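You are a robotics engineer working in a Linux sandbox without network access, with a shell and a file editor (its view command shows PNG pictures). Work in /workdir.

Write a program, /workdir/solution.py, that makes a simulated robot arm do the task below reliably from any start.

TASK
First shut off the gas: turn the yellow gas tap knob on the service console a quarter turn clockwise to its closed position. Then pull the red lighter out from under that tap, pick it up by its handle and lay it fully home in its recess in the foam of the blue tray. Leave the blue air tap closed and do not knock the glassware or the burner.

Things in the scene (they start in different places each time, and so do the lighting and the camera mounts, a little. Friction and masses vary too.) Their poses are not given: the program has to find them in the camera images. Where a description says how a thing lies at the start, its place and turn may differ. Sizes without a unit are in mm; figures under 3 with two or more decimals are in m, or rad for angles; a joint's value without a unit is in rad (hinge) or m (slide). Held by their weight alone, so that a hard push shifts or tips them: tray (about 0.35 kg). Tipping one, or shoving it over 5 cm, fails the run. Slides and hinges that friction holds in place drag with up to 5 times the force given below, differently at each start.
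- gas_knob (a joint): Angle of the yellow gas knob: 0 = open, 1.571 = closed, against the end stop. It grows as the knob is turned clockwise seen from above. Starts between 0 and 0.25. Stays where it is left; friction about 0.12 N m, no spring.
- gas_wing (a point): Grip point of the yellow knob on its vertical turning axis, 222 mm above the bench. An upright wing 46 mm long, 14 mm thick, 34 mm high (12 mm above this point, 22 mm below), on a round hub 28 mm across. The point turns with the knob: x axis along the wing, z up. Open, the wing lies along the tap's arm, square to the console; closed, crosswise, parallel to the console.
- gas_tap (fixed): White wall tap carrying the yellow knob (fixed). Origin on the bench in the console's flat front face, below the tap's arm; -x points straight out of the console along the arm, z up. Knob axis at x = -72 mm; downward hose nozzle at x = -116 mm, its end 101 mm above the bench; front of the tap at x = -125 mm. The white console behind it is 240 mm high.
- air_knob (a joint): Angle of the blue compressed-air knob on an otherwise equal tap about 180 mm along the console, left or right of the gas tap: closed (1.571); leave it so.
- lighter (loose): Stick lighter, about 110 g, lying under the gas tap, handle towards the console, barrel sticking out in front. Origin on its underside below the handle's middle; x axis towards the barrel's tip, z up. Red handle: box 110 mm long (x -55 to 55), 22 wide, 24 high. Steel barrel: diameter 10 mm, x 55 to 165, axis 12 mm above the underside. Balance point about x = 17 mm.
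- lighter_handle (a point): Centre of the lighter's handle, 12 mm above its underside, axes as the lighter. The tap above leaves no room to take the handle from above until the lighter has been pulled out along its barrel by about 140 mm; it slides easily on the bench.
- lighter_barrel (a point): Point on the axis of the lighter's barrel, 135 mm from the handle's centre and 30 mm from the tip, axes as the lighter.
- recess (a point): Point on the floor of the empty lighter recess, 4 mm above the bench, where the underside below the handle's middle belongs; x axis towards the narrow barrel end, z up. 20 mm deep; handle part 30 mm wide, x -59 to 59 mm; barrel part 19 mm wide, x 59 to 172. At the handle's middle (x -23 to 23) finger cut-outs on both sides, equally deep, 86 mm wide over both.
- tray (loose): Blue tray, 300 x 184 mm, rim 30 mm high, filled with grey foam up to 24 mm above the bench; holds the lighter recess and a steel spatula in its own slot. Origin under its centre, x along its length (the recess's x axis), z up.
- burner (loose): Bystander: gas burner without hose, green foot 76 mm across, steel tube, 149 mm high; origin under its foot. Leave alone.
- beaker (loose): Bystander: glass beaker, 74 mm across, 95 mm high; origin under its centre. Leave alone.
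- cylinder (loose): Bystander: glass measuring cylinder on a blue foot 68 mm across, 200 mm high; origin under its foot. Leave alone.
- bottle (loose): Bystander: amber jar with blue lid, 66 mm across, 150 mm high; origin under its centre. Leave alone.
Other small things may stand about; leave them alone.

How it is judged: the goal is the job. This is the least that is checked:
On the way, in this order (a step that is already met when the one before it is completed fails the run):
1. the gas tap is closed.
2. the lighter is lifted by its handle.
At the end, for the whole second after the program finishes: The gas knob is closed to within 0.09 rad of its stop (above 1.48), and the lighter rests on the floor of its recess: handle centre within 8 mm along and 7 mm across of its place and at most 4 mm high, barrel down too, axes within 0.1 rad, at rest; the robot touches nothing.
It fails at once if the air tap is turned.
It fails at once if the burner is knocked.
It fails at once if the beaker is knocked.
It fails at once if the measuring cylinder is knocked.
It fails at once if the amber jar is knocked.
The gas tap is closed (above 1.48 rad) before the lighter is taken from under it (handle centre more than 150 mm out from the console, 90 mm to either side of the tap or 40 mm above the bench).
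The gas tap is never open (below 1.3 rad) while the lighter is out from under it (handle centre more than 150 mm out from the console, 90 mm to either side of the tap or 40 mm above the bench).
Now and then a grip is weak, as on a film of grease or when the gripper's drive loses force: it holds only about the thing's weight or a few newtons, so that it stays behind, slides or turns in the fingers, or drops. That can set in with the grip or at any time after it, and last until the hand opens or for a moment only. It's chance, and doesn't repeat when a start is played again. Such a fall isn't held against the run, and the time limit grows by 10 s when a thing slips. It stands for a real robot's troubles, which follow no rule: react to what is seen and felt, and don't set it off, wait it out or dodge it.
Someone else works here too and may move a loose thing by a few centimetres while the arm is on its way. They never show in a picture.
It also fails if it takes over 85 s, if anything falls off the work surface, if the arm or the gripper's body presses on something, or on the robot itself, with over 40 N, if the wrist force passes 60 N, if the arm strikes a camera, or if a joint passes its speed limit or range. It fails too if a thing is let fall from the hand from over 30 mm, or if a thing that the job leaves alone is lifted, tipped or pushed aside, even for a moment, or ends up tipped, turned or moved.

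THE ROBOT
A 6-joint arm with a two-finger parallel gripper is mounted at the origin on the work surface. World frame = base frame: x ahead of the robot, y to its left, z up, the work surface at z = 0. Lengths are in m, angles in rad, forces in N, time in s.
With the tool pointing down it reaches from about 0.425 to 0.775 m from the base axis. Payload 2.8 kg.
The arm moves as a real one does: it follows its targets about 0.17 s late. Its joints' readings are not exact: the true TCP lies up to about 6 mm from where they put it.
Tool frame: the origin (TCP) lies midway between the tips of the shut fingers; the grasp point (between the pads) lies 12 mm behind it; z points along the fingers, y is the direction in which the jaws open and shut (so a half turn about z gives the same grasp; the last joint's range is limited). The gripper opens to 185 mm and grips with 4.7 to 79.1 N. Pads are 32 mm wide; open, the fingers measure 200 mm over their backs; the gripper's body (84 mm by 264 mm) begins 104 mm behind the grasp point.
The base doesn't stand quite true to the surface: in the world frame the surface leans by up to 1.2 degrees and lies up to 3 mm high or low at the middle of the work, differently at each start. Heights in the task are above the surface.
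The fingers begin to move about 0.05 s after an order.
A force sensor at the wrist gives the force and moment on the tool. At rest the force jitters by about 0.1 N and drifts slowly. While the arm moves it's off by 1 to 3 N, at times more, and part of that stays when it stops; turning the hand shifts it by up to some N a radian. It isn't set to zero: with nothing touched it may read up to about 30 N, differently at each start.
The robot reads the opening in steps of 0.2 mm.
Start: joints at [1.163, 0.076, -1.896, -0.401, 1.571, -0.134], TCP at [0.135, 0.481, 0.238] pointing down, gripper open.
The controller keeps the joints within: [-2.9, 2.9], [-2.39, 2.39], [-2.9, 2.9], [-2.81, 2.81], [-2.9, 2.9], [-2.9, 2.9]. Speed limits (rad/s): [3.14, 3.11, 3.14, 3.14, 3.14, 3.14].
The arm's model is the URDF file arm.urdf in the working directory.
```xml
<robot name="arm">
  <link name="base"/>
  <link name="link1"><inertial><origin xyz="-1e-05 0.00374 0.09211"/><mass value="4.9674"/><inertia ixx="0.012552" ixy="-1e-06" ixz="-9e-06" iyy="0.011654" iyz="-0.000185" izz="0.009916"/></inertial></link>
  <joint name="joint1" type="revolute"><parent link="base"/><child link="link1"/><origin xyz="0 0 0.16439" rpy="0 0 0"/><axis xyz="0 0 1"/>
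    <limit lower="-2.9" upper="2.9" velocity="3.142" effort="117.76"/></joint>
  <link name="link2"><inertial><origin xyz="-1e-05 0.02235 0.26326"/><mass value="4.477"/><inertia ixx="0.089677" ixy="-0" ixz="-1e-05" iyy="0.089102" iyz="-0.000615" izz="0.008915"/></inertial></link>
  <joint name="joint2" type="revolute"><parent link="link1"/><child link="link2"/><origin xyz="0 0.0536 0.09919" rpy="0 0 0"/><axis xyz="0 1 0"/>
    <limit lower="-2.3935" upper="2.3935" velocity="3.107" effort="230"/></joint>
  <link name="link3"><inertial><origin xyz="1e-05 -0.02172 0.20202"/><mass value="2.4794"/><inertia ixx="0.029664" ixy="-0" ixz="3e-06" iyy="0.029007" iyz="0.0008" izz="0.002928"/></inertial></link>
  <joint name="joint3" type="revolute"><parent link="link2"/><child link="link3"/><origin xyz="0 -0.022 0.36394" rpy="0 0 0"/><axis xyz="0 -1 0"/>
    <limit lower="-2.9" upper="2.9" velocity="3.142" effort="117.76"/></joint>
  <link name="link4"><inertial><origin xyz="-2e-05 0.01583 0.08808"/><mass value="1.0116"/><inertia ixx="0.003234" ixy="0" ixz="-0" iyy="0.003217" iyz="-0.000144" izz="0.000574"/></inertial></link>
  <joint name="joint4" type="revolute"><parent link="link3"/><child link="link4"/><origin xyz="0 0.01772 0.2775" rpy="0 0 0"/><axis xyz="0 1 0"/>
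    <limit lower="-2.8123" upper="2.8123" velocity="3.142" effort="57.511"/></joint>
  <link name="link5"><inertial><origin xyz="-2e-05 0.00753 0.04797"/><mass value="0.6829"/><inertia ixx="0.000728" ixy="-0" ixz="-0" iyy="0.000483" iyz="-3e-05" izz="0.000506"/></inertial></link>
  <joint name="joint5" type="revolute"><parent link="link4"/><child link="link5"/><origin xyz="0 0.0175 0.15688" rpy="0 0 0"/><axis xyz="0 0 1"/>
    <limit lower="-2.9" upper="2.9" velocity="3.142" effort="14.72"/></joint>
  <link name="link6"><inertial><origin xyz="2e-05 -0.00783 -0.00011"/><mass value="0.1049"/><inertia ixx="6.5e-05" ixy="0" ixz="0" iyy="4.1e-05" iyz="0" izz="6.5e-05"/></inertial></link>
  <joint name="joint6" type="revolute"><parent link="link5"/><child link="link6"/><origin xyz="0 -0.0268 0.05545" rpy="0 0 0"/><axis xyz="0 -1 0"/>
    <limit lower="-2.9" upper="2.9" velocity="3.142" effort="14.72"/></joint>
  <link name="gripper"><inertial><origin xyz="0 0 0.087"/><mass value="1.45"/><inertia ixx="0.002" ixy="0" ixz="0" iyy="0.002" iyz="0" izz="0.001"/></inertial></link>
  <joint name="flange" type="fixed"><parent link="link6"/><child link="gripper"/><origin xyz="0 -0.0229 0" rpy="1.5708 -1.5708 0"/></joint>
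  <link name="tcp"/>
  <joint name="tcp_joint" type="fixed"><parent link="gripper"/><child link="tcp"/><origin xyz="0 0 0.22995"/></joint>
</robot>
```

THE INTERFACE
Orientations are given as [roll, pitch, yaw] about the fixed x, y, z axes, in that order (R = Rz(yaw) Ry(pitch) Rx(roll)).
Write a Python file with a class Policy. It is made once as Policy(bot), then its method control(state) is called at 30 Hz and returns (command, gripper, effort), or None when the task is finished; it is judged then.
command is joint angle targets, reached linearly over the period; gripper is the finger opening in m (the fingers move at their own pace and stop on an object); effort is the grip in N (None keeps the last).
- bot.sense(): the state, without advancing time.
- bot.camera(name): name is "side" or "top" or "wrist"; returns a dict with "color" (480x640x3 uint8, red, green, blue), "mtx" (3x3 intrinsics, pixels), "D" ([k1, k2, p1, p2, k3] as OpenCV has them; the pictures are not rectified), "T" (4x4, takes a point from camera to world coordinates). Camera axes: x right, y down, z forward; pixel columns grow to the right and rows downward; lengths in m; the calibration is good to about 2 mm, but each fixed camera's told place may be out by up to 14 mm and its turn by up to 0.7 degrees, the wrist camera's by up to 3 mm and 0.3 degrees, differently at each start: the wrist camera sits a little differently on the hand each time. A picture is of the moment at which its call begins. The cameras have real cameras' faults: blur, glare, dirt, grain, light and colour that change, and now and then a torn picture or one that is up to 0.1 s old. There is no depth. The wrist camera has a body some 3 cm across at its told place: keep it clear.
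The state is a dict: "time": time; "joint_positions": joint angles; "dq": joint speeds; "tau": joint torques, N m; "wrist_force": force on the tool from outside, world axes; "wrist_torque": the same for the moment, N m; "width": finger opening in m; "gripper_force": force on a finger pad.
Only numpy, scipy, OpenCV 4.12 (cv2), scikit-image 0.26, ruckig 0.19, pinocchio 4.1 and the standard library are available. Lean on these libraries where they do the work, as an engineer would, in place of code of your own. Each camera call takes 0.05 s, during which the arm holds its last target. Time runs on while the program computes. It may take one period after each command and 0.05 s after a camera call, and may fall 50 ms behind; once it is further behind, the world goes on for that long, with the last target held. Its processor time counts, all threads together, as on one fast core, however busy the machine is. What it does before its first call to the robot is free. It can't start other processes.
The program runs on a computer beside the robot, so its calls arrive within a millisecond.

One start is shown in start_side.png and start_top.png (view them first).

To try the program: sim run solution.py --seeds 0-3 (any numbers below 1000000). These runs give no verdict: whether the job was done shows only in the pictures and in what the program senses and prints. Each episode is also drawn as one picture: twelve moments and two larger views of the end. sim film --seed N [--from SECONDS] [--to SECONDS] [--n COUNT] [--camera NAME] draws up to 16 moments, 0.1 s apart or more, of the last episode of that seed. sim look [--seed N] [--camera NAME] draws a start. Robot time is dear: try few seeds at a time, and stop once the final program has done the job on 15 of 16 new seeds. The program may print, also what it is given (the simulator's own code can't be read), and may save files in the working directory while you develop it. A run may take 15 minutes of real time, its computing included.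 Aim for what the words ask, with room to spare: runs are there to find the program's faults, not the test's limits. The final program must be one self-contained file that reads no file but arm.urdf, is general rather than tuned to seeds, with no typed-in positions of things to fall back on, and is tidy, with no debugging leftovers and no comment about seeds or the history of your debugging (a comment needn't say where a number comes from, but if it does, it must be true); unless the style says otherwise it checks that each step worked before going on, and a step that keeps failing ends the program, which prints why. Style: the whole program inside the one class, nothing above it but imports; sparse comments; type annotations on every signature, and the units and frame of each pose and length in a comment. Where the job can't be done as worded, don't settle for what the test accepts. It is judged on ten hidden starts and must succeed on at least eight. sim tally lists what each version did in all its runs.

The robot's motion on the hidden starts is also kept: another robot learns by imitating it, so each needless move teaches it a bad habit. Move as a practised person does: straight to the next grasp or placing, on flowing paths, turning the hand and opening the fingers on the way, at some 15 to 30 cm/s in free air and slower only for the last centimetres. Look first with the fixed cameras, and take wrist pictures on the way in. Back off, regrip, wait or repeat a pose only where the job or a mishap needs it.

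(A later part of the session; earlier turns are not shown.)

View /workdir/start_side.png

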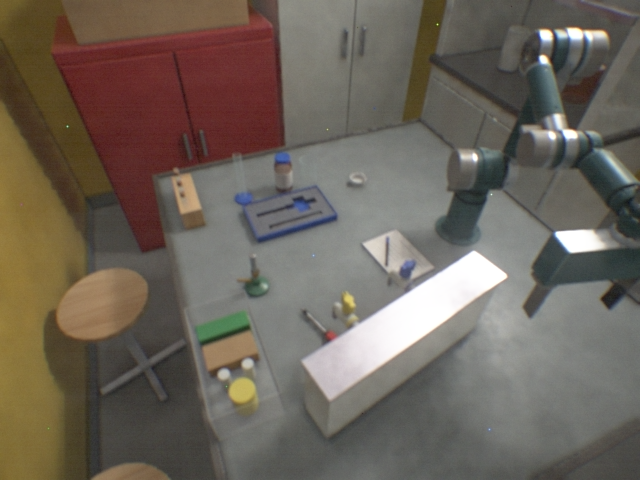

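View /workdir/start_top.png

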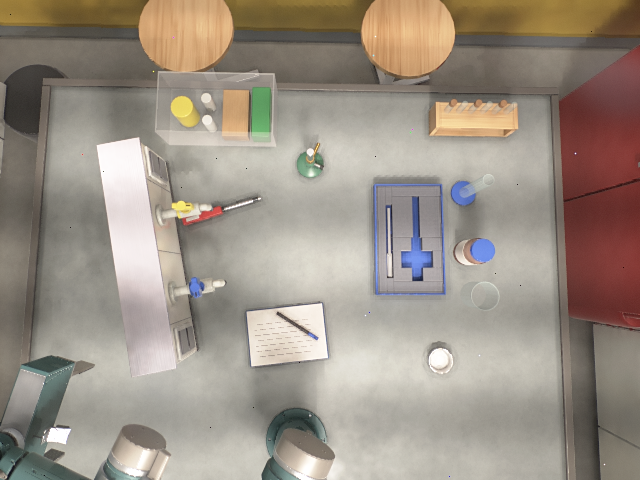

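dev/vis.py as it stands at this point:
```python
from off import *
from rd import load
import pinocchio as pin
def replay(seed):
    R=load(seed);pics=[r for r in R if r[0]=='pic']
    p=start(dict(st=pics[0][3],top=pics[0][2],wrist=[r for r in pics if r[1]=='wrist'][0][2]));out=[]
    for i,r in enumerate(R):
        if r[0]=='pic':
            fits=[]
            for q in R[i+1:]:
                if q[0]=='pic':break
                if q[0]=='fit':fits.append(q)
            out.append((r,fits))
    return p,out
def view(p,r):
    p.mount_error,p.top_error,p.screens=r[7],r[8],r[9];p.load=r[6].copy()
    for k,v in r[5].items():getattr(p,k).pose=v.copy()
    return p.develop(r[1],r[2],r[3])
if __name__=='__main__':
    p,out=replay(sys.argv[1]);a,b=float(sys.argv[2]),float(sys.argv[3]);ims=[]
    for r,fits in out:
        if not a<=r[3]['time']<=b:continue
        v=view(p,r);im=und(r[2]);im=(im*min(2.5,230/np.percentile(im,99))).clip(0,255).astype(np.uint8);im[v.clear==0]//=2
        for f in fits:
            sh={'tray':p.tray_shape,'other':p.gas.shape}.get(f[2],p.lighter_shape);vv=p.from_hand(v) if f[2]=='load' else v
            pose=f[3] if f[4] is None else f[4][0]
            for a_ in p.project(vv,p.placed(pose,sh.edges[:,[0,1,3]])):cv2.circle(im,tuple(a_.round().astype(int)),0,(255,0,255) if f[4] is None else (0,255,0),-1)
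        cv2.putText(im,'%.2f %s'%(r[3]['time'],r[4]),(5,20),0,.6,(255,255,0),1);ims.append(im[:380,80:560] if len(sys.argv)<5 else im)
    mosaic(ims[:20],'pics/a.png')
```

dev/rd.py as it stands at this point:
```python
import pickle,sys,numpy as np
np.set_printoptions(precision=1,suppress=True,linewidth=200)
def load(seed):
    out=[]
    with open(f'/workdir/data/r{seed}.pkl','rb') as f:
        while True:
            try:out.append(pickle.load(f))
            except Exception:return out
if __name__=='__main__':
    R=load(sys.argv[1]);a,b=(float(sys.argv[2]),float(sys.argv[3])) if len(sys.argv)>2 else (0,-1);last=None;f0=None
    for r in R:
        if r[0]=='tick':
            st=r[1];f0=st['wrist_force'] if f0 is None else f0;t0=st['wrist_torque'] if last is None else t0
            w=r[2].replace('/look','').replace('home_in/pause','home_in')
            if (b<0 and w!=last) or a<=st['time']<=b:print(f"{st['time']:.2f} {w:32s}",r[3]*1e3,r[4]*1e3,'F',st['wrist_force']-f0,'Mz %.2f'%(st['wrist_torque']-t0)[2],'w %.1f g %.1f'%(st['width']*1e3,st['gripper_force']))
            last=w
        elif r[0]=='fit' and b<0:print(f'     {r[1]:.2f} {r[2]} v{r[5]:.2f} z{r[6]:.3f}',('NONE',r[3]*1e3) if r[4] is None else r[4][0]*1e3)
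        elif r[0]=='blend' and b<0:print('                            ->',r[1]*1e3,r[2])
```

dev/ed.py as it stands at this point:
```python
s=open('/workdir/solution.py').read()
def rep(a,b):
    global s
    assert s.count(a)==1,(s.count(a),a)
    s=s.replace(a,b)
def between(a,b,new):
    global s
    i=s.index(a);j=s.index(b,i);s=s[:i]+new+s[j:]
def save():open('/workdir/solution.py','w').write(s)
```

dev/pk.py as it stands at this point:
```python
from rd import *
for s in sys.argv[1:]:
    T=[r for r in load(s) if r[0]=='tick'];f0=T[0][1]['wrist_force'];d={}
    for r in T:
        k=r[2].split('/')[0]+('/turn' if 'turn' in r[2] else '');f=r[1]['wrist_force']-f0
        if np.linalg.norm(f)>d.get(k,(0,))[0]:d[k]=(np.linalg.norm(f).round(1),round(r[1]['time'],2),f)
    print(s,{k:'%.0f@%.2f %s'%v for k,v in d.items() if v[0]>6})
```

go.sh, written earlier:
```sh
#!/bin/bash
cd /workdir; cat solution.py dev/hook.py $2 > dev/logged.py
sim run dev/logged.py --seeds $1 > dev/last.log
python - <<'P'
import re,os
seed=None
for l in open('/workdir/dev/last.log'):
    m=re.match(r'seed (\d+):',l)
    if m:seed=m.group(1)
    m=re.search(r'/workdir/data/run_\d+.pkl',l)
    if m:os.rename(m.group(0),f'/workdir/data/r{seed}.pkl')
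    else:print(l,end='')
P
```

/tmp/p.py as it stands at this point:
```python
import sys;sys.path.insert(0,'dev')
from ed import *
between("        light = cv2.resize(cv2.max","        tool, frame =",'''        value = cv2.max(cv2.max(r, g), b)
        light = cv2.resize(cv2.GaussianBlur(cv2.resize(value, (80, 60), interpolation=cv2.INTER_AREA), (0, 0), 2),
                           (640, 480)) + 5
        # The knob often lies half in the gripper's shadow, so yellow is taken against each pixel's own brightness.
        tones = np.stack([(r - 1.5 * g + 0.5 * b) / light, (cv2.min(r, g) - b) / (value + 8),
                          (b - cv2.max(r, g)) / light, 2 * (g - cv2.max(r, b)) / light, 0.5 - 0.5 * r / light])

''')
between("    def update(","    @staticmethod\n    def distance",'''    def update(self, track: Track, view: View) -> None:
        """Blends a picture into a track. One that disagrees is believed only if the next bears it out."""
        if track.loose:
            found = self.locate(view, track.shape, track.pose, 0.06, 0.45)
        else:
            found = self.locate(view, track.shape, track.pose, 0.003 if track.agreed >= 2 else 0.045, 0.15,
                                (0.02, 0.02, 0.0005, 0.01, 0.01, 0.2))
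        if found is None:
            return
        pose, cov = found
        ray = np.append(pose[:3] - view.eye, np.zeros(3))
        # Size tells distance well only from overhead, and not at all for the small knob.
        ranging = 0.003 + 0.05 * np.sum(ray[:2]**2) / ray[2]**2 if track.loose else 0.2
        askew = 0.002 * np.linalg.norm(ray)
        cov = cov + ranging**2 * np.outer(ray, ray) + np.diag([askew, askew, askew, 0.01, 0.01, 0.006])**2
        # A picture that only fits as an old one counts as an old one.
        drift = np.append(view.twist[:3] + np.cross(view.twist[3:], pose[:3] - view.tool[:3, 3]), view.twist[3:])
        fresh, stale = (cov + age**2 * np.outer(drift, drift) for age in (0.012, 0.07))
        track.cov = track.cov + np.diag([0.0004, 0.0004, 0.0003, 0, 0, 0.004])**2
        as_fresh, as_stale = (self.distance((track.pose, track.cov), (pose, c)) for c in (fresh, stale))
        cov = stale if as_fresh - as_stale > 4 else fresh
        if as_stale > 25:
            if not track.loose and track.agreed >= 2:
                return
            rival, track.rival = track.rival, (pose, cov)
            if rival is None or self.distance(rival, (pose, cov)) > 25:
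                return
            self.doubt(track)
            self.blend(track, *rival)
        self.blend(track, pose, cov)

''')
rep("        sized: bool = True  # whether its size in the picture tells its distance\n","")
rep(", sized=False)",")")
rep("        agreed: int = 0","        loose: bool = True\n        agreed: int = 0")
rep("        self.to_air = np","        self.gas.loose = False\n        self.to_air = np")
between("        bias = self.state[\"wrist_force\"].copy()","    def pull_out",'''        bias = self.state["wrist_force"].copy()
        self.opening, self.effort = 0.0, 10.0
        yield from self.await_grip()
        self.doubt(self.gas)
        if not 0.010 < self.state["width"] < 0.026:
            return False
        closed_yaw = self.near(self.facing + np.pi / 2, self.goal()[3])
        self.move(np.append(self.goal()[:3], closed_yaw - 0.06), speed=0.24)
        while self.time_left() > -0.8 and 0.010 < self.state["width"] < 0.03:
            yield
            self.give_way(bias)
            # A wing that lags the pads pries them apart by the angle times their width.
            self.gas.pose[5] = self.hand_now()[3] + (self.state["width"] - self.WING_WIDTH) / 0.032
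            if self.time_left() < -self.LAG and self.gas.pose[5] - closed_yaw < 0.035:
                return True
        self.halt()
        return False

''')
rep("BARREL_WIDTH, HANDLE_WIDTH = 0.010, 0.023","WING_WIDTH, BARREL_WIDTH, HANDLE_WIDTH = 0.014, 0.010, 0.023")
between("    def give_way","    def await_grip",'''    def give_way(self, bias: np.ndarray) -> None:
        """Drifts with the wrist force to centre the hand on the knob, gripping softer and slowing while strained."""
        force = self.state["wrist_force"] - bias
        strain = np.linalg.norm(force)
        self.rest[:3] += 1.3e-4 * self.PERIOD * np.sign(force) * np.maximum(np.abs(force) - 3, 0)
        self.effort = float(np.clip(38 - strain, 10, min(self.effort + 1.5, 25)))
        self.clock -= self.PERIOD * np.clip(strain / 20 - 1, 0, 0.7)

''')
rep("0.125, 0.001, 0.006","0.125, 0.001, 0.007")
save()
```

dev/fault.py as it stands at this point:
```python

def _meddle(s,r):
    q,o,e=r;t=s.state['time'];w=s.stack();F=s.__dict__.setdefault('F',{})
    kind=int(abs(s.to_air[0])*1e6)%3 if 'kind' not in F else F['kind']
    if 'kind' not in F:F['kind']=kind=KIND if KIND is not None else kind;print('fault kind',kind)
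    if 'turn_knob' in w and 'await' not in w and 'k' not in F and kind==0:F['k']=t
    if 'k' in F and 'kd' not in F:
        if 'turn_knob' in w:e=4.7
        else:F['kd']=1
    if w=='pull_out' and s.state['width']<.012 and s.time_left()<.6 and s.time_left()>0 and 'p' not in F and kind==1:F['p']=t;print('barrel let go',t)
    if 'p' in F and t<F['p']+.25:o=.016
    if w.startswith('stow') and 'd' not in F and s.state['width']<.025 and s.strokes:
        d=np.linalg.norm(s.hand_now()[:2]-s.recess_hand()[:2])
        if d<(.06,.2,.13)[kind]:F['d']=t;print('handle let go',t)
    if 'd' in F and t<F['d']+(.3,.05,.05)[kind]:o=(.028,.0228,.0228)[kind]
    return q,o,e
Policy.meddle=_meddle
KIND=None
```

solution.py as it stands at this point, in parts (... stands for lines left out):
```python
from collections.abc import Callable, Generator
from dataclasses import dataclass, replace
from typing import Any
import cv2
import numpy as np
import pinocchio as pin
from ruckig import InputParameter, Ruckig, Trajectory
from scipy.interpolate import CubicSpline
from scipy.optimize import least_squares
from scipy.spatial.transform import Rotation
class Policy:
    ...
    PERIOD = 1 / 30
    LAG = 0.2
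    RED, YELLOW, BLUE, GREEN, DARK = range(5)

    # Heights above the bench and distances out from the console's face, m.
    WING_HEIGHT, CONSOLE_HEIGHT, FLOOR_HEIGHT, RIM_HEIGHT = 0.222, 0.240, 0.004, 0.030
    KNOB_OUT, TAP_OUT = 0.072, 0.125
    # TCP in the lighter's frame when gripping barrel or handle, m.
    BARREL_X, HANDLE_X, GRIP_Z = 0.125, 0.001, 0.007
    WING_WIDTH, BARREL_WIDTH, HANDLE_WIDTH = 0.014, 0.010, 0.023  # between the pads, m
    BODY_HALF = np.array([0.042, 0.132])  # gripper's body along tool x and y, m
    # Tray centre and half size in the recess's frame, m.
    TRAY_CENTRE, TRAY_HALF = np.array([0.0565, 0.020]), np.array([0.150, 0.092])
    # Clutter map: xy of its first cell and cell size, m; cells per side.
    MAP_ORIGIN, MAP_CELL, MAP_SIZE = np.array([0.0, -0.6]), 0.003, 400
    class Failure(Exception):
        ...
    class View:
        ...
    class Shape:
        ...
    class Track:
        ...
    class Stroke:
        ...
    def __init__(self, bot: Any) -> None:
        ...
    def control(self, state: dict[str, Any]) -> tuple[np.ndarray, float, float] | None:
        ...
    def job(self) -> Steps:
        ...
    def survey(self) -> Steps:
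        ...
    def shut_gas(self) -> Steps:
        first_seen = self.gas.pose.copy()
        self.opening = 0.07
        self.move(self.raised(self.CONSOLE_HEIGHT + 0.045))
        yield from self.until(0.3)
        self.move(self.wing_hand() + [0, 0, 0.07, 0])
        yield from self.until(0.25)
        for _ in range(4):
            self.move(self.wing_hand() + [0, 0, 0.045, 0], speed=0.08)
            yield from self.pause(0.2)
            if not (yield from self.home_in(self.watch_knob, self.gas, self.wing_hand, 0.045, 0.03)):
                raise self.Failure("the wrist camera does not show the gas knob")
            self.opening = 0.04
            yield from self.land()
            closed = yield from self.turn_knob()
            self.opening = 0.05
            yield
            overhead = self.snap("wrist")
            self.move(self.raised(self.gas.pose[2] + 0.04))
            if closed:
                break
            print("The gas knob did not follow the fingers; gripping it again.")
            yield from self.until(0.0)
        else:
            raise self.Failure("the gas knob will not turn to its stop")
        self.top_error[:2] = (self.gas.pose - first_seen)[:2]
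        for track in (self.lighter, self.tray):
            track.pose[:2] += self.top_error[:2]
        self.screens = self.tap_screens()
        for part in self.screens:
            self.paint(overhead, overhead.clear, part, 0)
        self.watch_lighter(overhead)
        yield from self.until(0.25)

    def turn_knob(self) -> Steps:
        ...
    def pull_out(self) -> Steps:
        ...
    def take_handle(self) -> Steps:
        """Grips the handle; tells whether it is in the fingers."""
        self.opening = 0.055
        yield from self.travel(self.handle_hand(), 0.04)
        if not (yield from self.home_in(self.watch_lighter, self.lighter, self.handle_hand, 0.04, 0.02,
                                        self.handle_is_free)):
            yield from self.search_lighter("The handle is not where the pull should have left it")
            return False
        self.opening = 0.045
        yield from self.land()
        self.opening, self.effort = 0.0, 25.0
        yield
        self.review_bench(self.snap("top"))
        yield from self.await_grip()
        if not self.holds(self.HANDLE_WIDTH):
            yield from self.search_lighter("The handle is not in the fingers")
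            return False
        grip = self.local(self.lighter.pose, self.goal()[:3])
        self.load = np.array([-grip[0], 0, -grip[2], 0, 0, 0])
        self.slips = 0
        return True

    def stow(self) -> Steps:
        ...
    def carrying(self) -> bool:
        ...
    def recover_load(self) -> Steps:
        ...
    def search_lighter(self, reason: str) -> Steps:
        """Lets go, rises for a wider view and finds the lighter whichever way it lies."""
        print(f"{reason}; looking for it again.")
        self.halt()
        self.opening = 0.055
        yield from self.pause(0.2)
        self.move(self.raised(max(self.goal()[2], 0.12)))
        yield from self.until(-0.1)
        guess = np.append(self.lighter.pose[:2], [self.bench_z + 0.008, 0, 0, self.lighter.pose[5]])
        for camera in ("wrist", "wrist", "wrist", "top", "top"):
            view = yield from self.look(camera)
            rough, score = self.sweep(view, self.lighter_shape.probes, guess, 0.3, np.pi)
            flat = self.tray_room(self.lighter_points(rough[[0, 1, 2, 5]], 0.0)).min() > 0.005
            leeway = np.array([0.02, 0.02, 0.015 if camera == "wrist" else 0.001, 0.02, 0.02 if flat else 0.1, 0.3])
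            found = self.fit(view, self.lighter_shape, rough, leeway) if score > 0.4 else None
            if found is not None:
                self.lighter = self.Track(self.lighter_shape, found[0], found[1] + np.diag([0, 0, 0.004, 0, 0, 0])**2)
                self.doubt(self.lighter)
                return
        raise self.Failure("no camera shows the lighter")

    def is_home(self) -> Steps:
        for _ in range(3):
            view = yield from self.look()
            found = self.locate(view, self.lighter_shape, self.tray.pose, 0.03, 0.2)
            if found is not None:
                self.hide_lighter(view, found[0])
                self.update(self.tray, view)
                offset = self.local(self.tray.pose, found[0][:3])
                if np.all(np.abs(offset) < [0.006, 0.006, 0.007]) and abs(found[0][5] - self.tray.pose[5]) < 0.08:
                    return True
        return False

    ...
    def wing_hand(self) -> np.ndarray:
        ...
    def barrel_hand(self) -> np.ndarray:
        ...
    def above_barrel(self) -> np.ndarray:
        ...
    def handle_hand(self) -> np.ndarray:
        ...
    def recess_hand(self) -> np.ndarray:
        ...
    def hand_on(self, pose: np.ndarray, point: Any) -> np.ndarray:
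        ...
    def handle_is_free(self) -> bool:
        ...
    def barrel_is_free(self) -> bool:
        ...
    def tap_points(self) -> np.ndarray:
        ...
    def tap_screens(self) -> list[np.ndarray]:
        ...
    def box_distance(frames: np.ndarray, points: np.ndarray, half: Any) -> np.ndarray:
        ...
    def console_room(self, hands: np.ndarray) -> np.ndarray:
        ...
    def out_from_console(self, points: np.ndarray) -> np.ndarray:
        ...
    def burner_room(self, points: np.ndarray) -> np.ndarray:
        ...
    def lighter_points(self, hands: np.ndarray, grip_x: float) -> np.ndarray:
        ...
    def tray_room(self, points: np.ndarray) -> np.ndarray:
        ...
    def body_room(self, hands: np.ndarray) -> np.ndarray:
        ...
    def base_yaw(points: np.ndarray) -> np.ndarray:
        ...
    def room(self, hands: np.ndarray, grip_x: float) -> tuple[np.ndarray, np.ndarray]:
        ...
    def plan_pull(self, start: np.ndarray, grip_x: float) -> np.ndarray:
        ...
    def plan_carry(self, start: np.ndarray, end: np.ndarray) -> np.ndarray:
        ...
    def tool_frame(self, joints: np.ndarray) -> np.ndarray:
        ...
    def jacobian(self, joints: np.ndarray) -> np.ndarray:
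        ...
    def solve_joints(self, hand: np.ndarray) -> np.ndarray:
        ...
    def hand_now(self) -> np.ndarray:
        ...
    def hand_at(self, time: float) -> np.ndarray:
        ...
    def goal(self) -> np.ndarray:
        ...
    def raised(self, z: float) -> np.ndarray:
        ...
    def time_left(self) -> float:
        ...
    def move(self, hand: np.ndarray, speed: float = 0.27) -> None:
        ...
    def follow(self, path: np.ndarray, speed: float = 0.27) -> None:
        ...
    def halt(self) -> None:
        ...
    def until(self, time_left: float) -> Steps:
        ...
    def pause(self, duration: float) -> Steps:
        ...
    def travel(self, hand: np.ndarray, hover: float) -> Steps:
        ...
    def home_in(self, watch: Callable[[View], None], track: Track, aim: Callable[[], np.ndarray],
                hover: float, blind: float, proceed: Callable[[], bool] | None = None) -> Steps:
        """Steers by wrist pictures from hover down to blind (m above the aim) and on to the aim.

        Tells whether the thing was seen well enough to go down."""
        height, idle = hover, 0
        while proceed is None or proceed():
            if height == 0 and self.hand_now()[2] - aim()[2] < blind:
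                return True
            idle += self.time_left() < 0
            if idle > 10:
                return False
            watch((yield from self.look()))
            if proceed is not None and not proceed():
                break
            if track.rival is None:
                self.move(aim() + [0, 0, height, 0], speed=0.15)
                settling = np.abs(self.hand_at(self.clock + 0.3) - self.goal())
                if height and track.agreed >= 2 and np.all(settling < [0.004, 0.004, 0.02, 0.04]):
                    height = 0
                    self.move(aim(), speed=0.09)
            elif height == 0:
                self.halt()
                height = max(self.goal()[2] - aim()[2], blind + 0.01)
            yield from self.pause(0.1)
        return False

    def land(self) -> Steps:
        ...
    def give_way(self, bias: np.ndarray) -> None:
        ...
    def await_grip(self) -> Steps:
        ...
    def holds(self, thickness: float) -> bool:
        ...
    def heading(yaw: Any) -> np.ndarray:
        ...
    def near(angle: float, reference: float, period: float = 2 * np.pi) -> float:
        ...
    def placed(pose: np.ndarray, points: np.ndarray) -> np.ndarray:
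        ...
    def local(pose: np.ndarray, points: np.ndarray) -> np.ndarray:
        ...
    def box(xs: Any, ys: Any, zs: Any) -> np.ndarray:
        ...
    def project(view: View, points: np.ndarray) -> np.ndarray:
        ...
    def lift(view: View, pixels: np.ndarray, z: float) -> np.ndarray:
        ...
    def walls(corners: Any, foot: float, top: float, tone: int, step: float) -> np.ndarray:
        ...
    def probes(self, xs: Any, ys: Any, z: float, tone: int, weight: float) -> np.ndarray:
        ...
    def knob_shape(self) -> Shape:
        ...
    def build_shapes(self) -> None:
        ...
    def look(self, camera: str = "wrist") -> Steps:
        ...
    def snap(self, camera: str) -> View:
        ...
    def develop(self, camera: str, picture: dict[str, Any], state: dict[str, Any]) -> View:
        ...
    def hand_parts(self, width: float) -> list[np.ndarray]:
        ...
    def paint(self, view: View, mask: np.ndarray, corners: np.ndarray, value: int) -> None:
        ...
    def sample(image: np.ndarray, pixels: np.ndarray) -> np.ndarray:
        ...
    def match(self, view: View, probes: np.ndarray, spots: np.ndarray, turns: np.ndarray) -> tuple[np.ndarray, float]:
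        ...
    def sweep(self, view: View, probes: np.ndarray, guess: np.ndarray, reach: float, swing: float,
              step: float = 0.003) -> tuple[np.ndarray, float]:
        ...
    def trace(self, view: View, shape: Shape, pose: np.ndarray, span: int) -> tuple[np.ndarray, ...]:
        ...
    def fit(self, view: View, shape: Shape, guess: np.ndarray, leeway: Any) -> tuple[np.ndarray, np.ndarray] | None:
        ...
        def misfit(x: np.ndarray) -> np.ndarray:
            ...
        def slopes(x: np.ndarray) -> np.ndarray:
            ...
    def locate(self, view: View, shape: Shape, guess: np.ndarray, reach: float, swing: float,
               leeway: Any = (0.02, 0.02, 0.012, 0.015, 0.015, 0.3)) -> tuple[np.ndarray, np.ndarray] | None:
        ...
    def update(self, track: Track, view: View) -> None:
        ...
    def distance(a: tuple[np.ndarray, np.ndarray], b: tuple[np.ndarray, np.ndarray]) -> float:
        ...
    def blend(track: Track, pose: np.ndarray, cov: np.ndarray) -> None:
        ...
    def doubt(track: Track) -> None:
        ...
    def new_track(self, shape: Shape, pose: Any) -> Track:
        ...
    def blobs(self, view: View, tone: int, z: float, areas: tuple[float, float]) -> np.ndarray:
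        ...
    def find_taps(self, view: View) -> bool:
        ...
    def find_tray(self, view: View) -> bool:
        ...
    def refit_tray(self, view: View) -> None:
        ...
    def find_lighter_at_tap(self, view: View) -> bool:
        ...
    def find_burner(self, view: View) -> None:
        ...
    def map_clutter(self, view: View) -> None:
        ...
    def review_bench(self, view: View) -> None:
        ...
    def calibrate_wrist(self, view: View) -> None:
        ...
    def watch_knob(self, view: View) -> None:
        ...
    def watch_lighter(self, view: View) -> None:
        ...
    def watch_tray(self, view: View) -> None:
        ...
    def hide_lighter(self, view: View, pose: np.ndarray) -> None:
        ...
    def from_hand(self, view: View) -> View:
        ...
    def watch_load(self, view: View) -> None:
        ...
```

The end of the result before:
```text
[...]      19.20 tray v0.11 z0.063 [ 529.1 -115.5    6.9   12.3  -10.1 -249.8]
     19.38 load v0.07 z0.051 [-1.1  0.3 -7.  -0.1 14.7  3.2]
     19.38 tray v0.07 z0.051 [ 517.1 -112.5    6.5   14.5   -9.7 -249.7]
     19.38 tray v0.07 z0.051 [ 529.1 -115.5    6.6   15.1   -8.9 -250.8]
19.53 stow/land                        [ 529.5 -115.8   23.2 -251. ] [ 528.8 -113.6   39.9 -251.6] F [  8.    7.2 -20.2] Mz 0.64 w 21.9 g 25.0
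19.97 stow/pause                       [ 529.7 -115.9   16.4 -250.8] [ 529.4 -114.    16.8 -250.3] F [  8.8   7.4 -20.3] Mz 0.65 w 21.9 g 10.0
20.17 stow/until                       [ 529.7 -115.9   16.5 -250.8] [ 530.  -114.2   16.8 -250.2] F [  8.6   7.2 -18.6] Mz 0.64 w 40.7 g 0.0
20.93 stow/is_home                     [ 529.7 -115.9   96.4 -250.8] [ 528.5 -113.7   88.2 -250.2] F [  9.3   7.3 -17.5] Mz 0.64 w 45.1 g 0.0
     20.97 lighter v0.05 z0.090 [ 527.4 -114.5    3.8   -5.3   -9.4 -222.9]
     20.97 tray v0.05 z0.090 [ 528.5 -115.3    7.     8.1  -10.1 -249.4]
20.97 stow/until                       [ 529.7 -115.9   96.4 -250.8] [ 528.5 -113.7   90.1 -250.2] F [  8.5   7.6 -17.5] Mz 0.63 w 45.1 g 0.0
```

```bash
cd /workdir && python dev/vis.py 30 12 13 f; python dev/rd.py 28 0 0.6 | cut -c1-170; python dev/rd.py 28 2.9 4.2 | cut -c1-170
```

View /workdir/pics/a.png

```text
0.00 shut_gas/until                   [ 135.4  481.7  239.1 1294.8] [ 135.4  481.7  239.1 1294.8] F [0. 0. 0.] Mz 0.00 w 184.4 g 9.4
0.13 shut_gas/until                   [ 135.4  481.7  239.4 1294.8] [ 135.4  481.7  239.1 1294.8] F [0.5 1.3 0.6] Mz 0.12 w 184.4 g 9.7
0.17 shut_gas/until                   [ 135.4  481.7  240.2 1294.8] [ 135.6  481.6  239.  1294.8] F [ 7.8  0.8 -2.3] Mz 0.38 w 183.7 g 8.1
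0.20 shut_gas/until                   [ 135.4  481.7  241.7 1294.8] [ 136.2  481.3  238.9 1294.8] F [ 16.1   6.3 -11.1] Mz 1.15 w 180.4 g 3.9
0.23 shut_gas/until                   [ 135.4  481.7  244.3 1294.8] [ 136.2  481.2  238.9 1294.8] F [16.6  6.2 -9.8] Mz 1.19 w 175.7 g 4.5
0.27 shut_gas/until                   [ 135.4  481.7  247.8 1294.8] [ 136.1  481.   238.8 1294.8] F [ 15.5   6.1 -11. ] Mz 1.15 w 170.2 g 3.8
0.30 shut_gas/until                   [ 135.4  481.7  252.  1294.8] [ 135.8  480.6  238.5 1294.8] F [ 12.2   6.9 -14.8] Mz 1.12 w 164.3 g 1.7
0.33 shut_gas/until                   [ 135.4  481.7  256.8 1294.8] [ 134.7  480.1  238.1 1294.9] F [  8.2   6.9 -18.1] Mz 1.02 w 158.2 g 0.0
0.37 shut_gas/until                   [ 135.4  481.7  261.8 1294.8] [ 133.9  479.4  238.1 1294.9] F [  8.9   7.  -19.7] Mz 1.02 w 151.9 g 0.0
0.40 shut_gas/until                   [ 135.4  481.7  266.9 1294.8] [ 133.7  478.9  239.1 1294.9] F [  8.9   7.5 -19.7] Mz 1.00 w 145.6 g 0.0
0.43 shut_gas/until                   [ 135.5  481.7  271.7 1294.8] [ 133.6  478.6  241.2 1294.9] F [  8.9   8.1 -21. ] Mz 1.01 w 139.5 g 0.0
0.47 shut_gas/until                   [ 135.7  481.5  276.  1295.4] [ 133.6  478.6  244.3 1294.9] F [  8.4   7.9 -21.2] Mz 1.04 w 133.3 g 0.0
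0.50 shut_gas/until                   [ 136.3  481.1  279.6 1297.1] [ 133.7  478.8  248.3 1294.9] F [  7.6   6.8 -20.2] Mz 1.01 w 127.0 g 0.0
0.53 shut_gas/until                   [ 137.6  480.2  282.2 1300.2] [ 133.8  479.1  252.8 1294.9] F [  7.3   7.6 -20.3] Mz 1.02 w 120.8 g 0.0
0.57 shut_gas/until                   [ 139.7  478.7  283.8 1305.4] [ 133.9  479.4  257.5 1294.9] F [  7.9   8.2 -19.4] Mz 1.03 w 114.5 g 0.0
0.60 shut_gas/until                   [ 142.6  476.7  284.6 1312.6] [ 134.1  479.7  262.2 1294.9] F [  9.    7.2 -20. ] Mz 1.01 w 108.2 g 0.0
2.92 shut_gas/land                    [ 359.   321.2  214.8 1817.7] [ 357.1  321.4  220.1 1820.1] F [  8.6   8.  -19.7] Mz 1.05 w 49.6 g 0.0
2.95 shut_gas/land                    [ 359.   321.2  214.8 1817.7] [ 357.   321.4  218.6 1820.1] F [  8.5   8.4 -19.6] Mz 1.04 w 44.7 g 0.0
2.98 shut_gas/land                    [ 359.   321.2  214.8 1817.7] [ 357.   321.4  217.5 1820.1] F [  9.    7.9 -19.3] Mz 1.06 w 42.5 g 0.0
3.02 shut_gas/land                    [ 359.   321.2  214.8 1817.7] [ 357.   321.4  216.7 1820.1] F [  8.5   8.2 -19. ] Mz 1.07 w 41.2 g 0.0
3.05 shut_gas/land                    [ 359.   321.2  214.8 1817.7] [ 357.1  321.4  216.2 1820.1] F [  8.7   7.7 -18.6] Mz 1.05 w 40.5 g 0.0
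3.08 shut_gas/land                    [ 359.   321.2  214.8 1817.7] [ 357.2  321.5  215.9 1820.1] F [  8.6   7.7 -18.9] Mz 1.06 w 40.4 g 0.0
3.12 shut_gas/turn_knob/await_grip    [ 359.   321.2  214.8 1817.7] [ 357.2  321.5  215.7 1820.1] F [  8.8   7.8 -18.9] Mz 1.07 w 40.2 g 0.0
3.15 shut_gas/turn_knob/await_grip    [ 359.   321.2  214.8 1817.7] [ 357.3  321.6  215.7 1820.1] F [  9.2   7.7 -18.8] Mz 1.06 w 40.0 g 0.0
3.18 shut_gas/turn_knob/await_grip    [ 359.   321.2  214.8 1817.7] [ 357.3  321.6  215.6 1820.1] F [  9.1   7.8 -18.4] Mz 1.04 w 39.3 g 0.0
3.22 shut_gas/turn_knob/await_grip    [ 359.   321.2  214.8 1817.7] [ 357.4  321.6  215.6 1820.1] F [  9.    7.9 -18.3] Mz 1.06 w 36.0 g 0.0
3.25 shut_gas/turn_knob/await_grip    [ 359.   321.2  214.8 1817.7] [ 357.4  321.6  215.6 1820.1] F [  9.1   7.6 -18.5] Mz 1.06 w 31.1 g 0.0
3.28 shut_gas/turn_knob/await_grip    [ 359.   321.2  214.8 1817.7] [ 357.4  321.6  215.6 1820.1] F [  9.    7.6 -18.4] Mz 1.05 w 25.6 g 0.0
3.32 shut_gas/turn_knob/await_grip    [ 359.   321.2  214.8 1817.7] [ 357.4  321.6  215.6 1820.1] F [  8.8   7.6 -18.4] Mz 1.04 w 19.7 g 0.0
3.35 shut_gas/turn_knob/await_grip    [ 359.   321.2  214.8 1817.7] [ 358.   321.7  215.9 1819.8] F [ 32.1  15.8 -30.5] Mz 0.98 w 14.6 g 10.1
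3.38 shut_gas/turn_knob/await_grip    [ 359.   321.2  214.8 1817.7] [ 358.3  321.8  215.9 1819.5] F [ 25.8  13.8 -31.6] Mz 0.97 w 14.3 g 10.1
3.42 shut_gas/turn_knob               [ 359.   321.2  214.8 1817.5] [ 358.4  321.8  215.8 1819.3] F [ 22.   13.3 -25.2] Mz 0.95 w 14.1 g 9.9
3.45 shut_gas/turn_knob               [ 359.   321.2  214.8 1816.2] [ 358.4  321.8  215.8 1819.3] F [ 20.6  12.8 -24.1] Mz 0.95 w 14.1 g 9.9
3.48 shut_gas/turn_knob               [ 359.   321.2  214.8 1812.7] [ 358.4  321.8  215.8 1819.3] F [ 20.7  12.7 -24.2] Mz 0.95 w 14.1 g 11.4
3.52 shut_gas/turn_knob               [ 359.1  321.3  214.8 1805.8] [ 358.4  321.8  215.8 1819.3] F [ 20.8  12.8 -24.5] Mz 0.94 w 14.1 g 12.9
3.55 shut_gas/turn_knob               [ 359.1  321.3  214.8 1794.6] [ 358.5  321.8  215.8 1819.3] F [ 20.7  12.9 -24.9] Mz 0.93 w 14.1 g 14.4
3.58 shut_gas/turn_knob               [ 359.2  321.3  214.7 1778.8] [ 358.5  321.8  215.8 1818.7] F [ 21.   13.2 -24.9] Mz 0.96 w 14.1 g 15.9
3.62 shut_gas/turn_knob               [ 359.2  321.3  214.7 1758.2] [ 358.5  321.9  215.8 1816.4] F [ 21.1  13.7 -25.7] Mz 1.13 w 14.1 g 17.4
3.65 shut_gas/turn_knob               [ 359.2  321.3  214.7 1733. ] [ 358.4  321.9  215.8 1812.6] F [ 21.4  14.6 -26.1] Mz 1.41 w 14.1 g 19.0
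3.68 shut_gas/turn_knob               [ 359.3  321.3  214.7 1703.2] [ 358.5  321.9  215.8 1806.3] F [ 21.4  14.5 -27.1] Mz 1.59 w 14.1 g 20.5
3.72 shut_gas/turn_knob               [ 359.3  321.3  214.7 1669.2] [ 358.5  321.9  215.8 1795.9] F [ 21.6  14.6 -26.8] Mz 1.59 w 14.1 g 21.6
3.75 shut_gas/turn_knob               [ 359.4  321.3  214.7 1632.1] [ 358.5  321.9  215.8 1781.7] F [ 21.2  13.5 -25.3] Mz 1.59 w 14.1 g 21.5
3.78 shut_gas/turn_knob               [ 359.4  321.4  214.6 1593. ] [ 358.6  322.   215.8 1763.8] F [ 21.3  13.6 -24.6] Mz 1.59 w 14.1 g 22.9
3.82 shut_gas/turn_knob               [ 359.4  321.4  214.6 1553.1] [ 358.6  322.   215.8 1741.9] F [ 21.1  13.7 -23.8] Mz 1.60 w 14.1 g 23.1
3.85 shut_gas/turn_knob               [ 359.5  321.4  214.6 1513.1] [ 358.6  322.   215.8 1716.1] F [ 20.6  12.8 -24.8] Mz 1.60 w 14.1 g 23.5
3.88 shut_gas/turn_knob               [ 359.5  321.4  214.6 1473.1] [ 358.7  322.   215.8 1687. ] F [ 21.3  13.4 -23.7] Mz 1.62 w 14.1 g 23.9
3.92 shut_gas/turn_knob               [ 359.6  321.4  214.6 1433.1] [ 358.7  322.   215.8 1655. ] F [ 22.2  12.5 -23.5] Mz 1.60 w 14.1 g 23.5
3.95 shut_gas/turn_knob               [ 359.6  321.4  214.6 1393.1] [ 358.8  322.   215.8 1620.8] F [ 21.3  11.5 -23.8] Mz 1.60 w 14.1 g 23.0
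3.98 shut_gas/turn_knob               [ 359.7  321.4  214.6 1353.1] [ 358.8  322.   215.8 1584.9] F [ 23.   12.  -22.8] Mz 1.61 w 14.1 g 24.1
4.02 shut_gas/turn_knob               [ 359.7  321.4  214.6 1313.1] [ 358.9  322.1  215.8 1547.8] F [ 23.   11.6 -23.6] Mz 1.60 w 14.1 g 22.7
4.05 shut_gas/turn_knob               [ 359.8  321.4  214.6 1273.1] [ 359.   322.   215.8 1509.7] F [ 23.5  12.5 -23.2] Mz 1.59 w 14.1 g 22.6
4.08 shut_gas/turn_knob               [ 359.8  321.4  214.6 1233.1] [ 359.1  322.   215.8 1471.1] F [ 23.6  11.7 -23. ] Mz 1.58 w 14.1 g 22.0
4.12 shut_gas/turn_knob               [ 359.9  321.4  214.6 1193.1] [ 359.1  322.   215.8 1432.1] F [ 23.8  12.  -23.1] Mz 1.60 w 14.1 g 22.2
4.15 shut_gas/turn_knob               [ 359.9  321.4  214.6 1153.1] [ 359.2  322.   215.8 1392.7] F [ 24.6  13.  -22.6] Mz 1.60 w 14.1 g 21.8
4.18 shut_gas/turn_knob               [ 360.   321.4  214.6 1113.1] [ 359.3  322.   215.8 1353.1] F [ 24.   13.  -22.2] Mz 1.57 w 14.1 g 21.0
```

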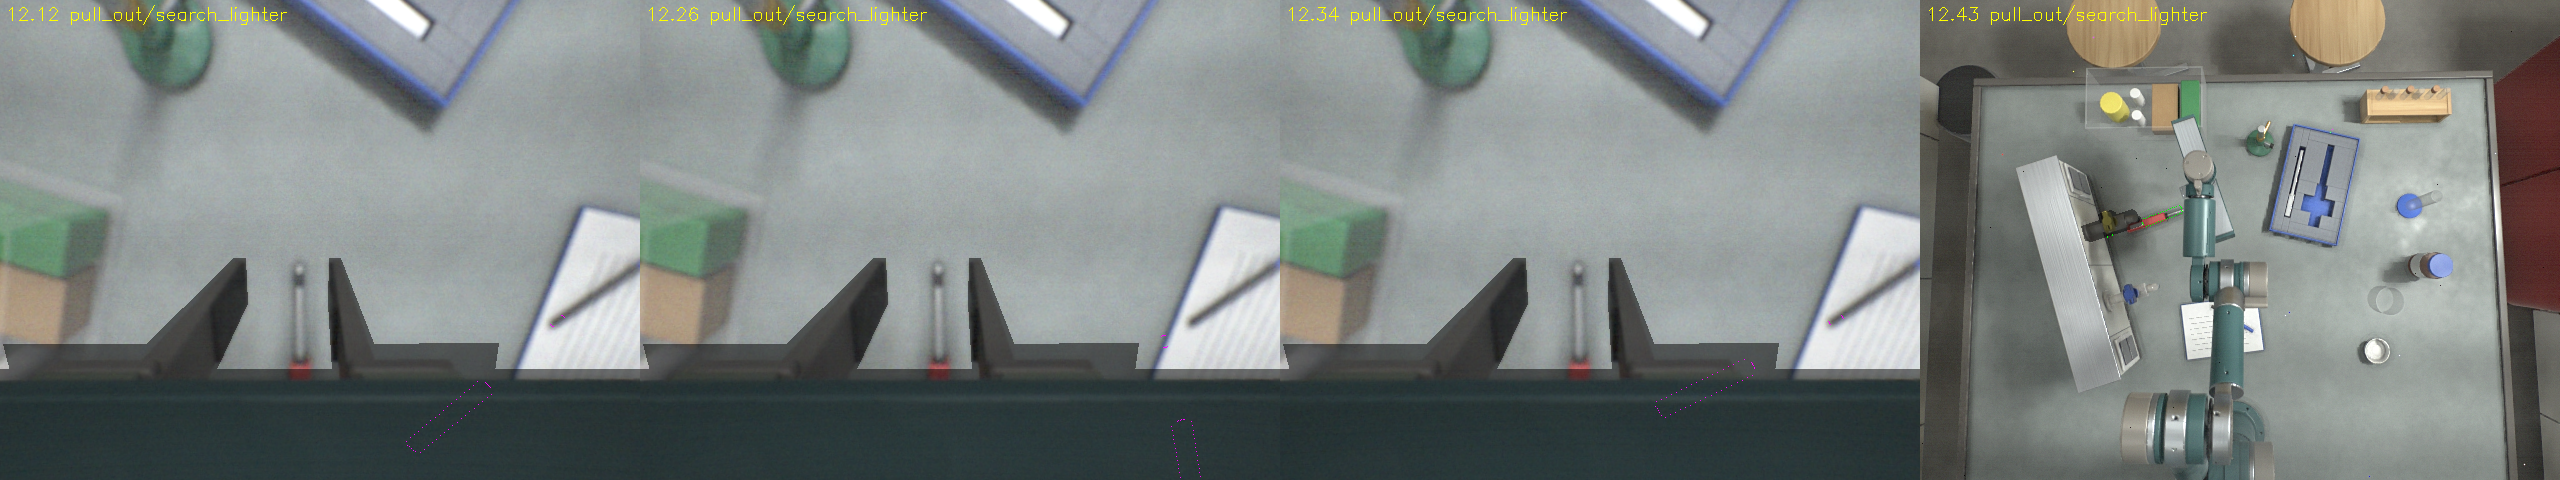

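```bash
cd /workdir && cat > /tmp/e2.py <<'E'
import sys;sys.path.insert(0,'dev')
from ed import *
between('''        self.move(self.raised(max(self.goal()[2], 0.12)))''','''    def is_home''','''        guess = np.append(self.lighter.pose[:2], [self.bench_z, 0, 0, self.lighter.pose[5]])
        for height in (0.12, 0.12, 0.26, 0.26, 0.36, 0.36):
            self.move(self.raised(max(self.goal()[2], height)))
            yield from self.until(-0.1)
            view = yield from self.look()
            rough, score = self.sweep(view, self.lighter_shape.probes, guess, 0.3, np.pi)
            on_tray = self.tray_room(self.lighter_points(rough[[0, 1, 2, 5]], 0.0)).min() < 0.005
            if on_tray:
                rough, score = self.sweep(view, self.lighter_shape.probes, rough + [0, 0, 0.015, 0, 0, 0], 0.03, 0.2)
            leeway = [0.02, 0.02, 0.015, 0.02, 0.1, 0.3] if on_tray else [0.02, 0.02, 0.003, 0.02, 0.02, 0.3]
            found = self.fit(view, self.lighter_shape, rough, np.array(leeway)) if score > 0.6 else None
            if found is not None:
                self.lighter = self.Track(self.lighter_shape, found[0], found[1] + np.diag([0, 0, 0.003, 0, 0, 0])**2)
                self.doubt(self.lighter)
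                return
        raise self.Failure("the wrist camera does not show the lighter")

''')
rep('''        self.opening = 0.07
        self.move(self.raised(self.CONSOLE_HEIGHT + 0.045))
        yield from self.until(0.3)
        self.move(self.wing_hand() + [0, 0, 0.07, 0])
''','''        self.move(self.raised(self.CONSOLE_HEIGHT + 0.045))
        yield from self.until(0.3)
        self.move(self.wing_hand() + [0, 0, 0.07, 0])
        yield from self.pause(self.LAG)
        self.opening = 0.07
''')
rep('''        self.watch_lighter(overhead)
''','''        self.watch_lighter(overhead)
        self.bench_z = self.lighter.pose[2]
''')
rep('''        yield from self.travel(self.handle_hand(), 0.04)
        if not (yield from self.home_in(self.watch_lighter, self.lighter, self.handle_hand, 0.04, 0.02,
                                        self.handle_is_free)):
            yield from self.search_lighter("The handle is not where the pull should have left it")
''','''        yield from self.travel(self.handle_hand(), 0.04)
        # By the tray a fingertip may meet the rim or the foam.
        speed = 0.025 if self.tray_room(self.lighter.pose[:2]) < 0.05 else 0.09
        if not (yield from self.home_in(self.watch_lighter, self.lighter, self.handle_hand, 0.04, 0.02,
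                                        self.handle_is_free, speed)):
            yield from self.search_lighter("The handle is not where it was left")
''')
rep('''                hover: float, blind: float, proceed: Callable[[], bool] | None = None) -> Steps:
        """Steers by wrist pictures from hover down to blind (m above the aim) and on to the aim.
''','''                hover: float, blind: float, proceed: Callable[[], bool] | None = None, speed: float = 0.09) -> Steps:
        """Steers by wrist pictures from hover down to blind (m above the aim) and on to the aim, at speed (m/s).
''')
rep("self.move(aim(), speed=0.09)","self.move(aim(), speed)")
rep("0.125, 0.001, 0.007","0.125, 0.001, 0.006")
save()
E
python /tmp/e2.py; cat > dev/sc.py <<'E'
from vis import *
for s in sys.argv[1:]:
    p,out=replay(s)
    for r,f in out:
        if r[1]=='wrist' and 'search' in r[4]:
            v=view(p,r);g=np.append(p.lighter.pose[:2],[0,0,0,p.lighter.pose[5]]);t=time.time();ro,sc=p.sweep(v,p.lighter_shape.probes,g,.3,np.pi)
            ro2,sc2=p.sweep(v,p.lighter_shape.probes,ro+[0,0,.015,0,0,0],.03,.2)
            print(s,r[3]['time'],ro,round(sc,2),round(sc2,2),round(time.time()-t,3))
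E
python dev/sc.py 19 22 27 28 29 30
```

```text
19 15.0167 [ 0.4  0.3  0.   0.   0.  -1.5] 1.24 1.07 0.34
22 23.6667 [ 0.6  0.3  0.   0.   0.  -1.3] 1.3 1.08 0.164
27 16.575 [ 0.5 -0.1  0.   0.   0.  -0.1] 1.1 1.14 0.215
28 15.8833 [ 0.5 -0.   0.   0.   0.  -0.6] 0.67 0.71 0.235
29 22.1 [ 0.6 -0.2  0.   0.  -0.   0.3] 1.21 1.14 0.169
30 12.1167 [ 0.4  0.2 -0.   0.   0.  -2.3] 0.52 0.52 0.204
30 12.2583 [ 0.4  0.2  0.   0.   0.  -2.1] 0.5 0.53 0.168
30 12.3417 [ 0.4  0.2  0.   0.   0.  -1.7] 0.45 0.46 0.167
```

```bash
cd /workdir && sed -i 's/np.array(leeway)) if score > 0.6 else/np.array(leeway)) if score > 0.45 else/' solution.py && sed -i 's/t<F\[.d.\]+(.3,.05,.05)\[kind\]:o=(.028,.0228,.0228)\[kind\]/t<F["d"]+(.3,.1,.1)[kind]:o=(.028,.0219,.02195)[kind]/; s/d<(.06,.2,.13)/d<(.03,.25,.1)/' dev/fault.py && dev/go.sh 30-33 dev/fault.py; python dev/pk.py 30 31 32 33
```

```text
seed 30: ran (29.3 s, 0.17 s of it while the program computed)
  peaks (forces smoothed over 0.04 s; joint_speed as a share of its limit): {'wrist_N': 42.9, 'joint_speed': 0.44}
  printed:
    fault kind 1
    The gas knob did not follow the fingers; gripping it again.
    barrel let go 14.9333
    The barrel is not in the fingers; looking for it again.
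    handle let go 25.2
    Done: the gas is off and the lighter is home.
seed 31: ran (28.48 s, 0.07 s of it while the program computed)
  peaks (forces smoothed over 0.04 s; joint_speed as a share of its limit): {'wrist_N': 7.18, 'joint_speed': 0.67}; upsets: ['tray was moved 18 mm at 19.5 s']
  printed:
    fault kind 0
    The gas knob did not follow the fingers; gripping it again.
    handle let go 20.3
    The lighter fell; looking for it again.
    Done: the gas is off and the lighter is home.
seed 32: ran (25.65 s, 0.07 s of it while the program computed)
  peaks (forces smoothed over 0.04 s; joint_speed as a share of its limit): {'wrist_N': 11.08, 'joint_speed': 0.6}
  printed:
    fault kind 1
    barrel let go 10.5333
    The barrel is not in the fingers; looking for it again.
    handle let go 21.1833
    Done: the gas is off and the lighter is home.
seed 33: ran (18.89 s, 0.06 s of it while the program computed)
  peaks (forces smoothed over 0.04 s; joint_speed as a share of its limit): {'wrist_N': 27.57, 'joint_speed': 0.54}; upsets: ['tray was moved 18 mm at 14.8 s']
  printed:
    fault kind 2
    handle let go 15.275
    Done: the gas is off and the lighter is home.
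4 run
30 {'shut_gas': '12@6.95 [ 7.8 -8.1  4.2]', 'shut_gas/turn': '30@5.48 [28.5  5.7 -7.3]', 'pull_out': '7@20.92 [-1.1  6.   3.9]', 'take_handle': '48@21.95 [-30.4  -5.2  36.4]'}
31 {'shut_gas/turn': '11@3.58 [-9.8  0.9  5. ]'}
32 {'shut_gas/turn': '11@5.05 [10.2  2.5 -4.6]'}
33 {'shut_gas': '10@5.78 [ 7.1 -5.3  5. ]', 'shut_gas/turn': '28@3.91 [-20.6  -2.5  18.4]'}
```

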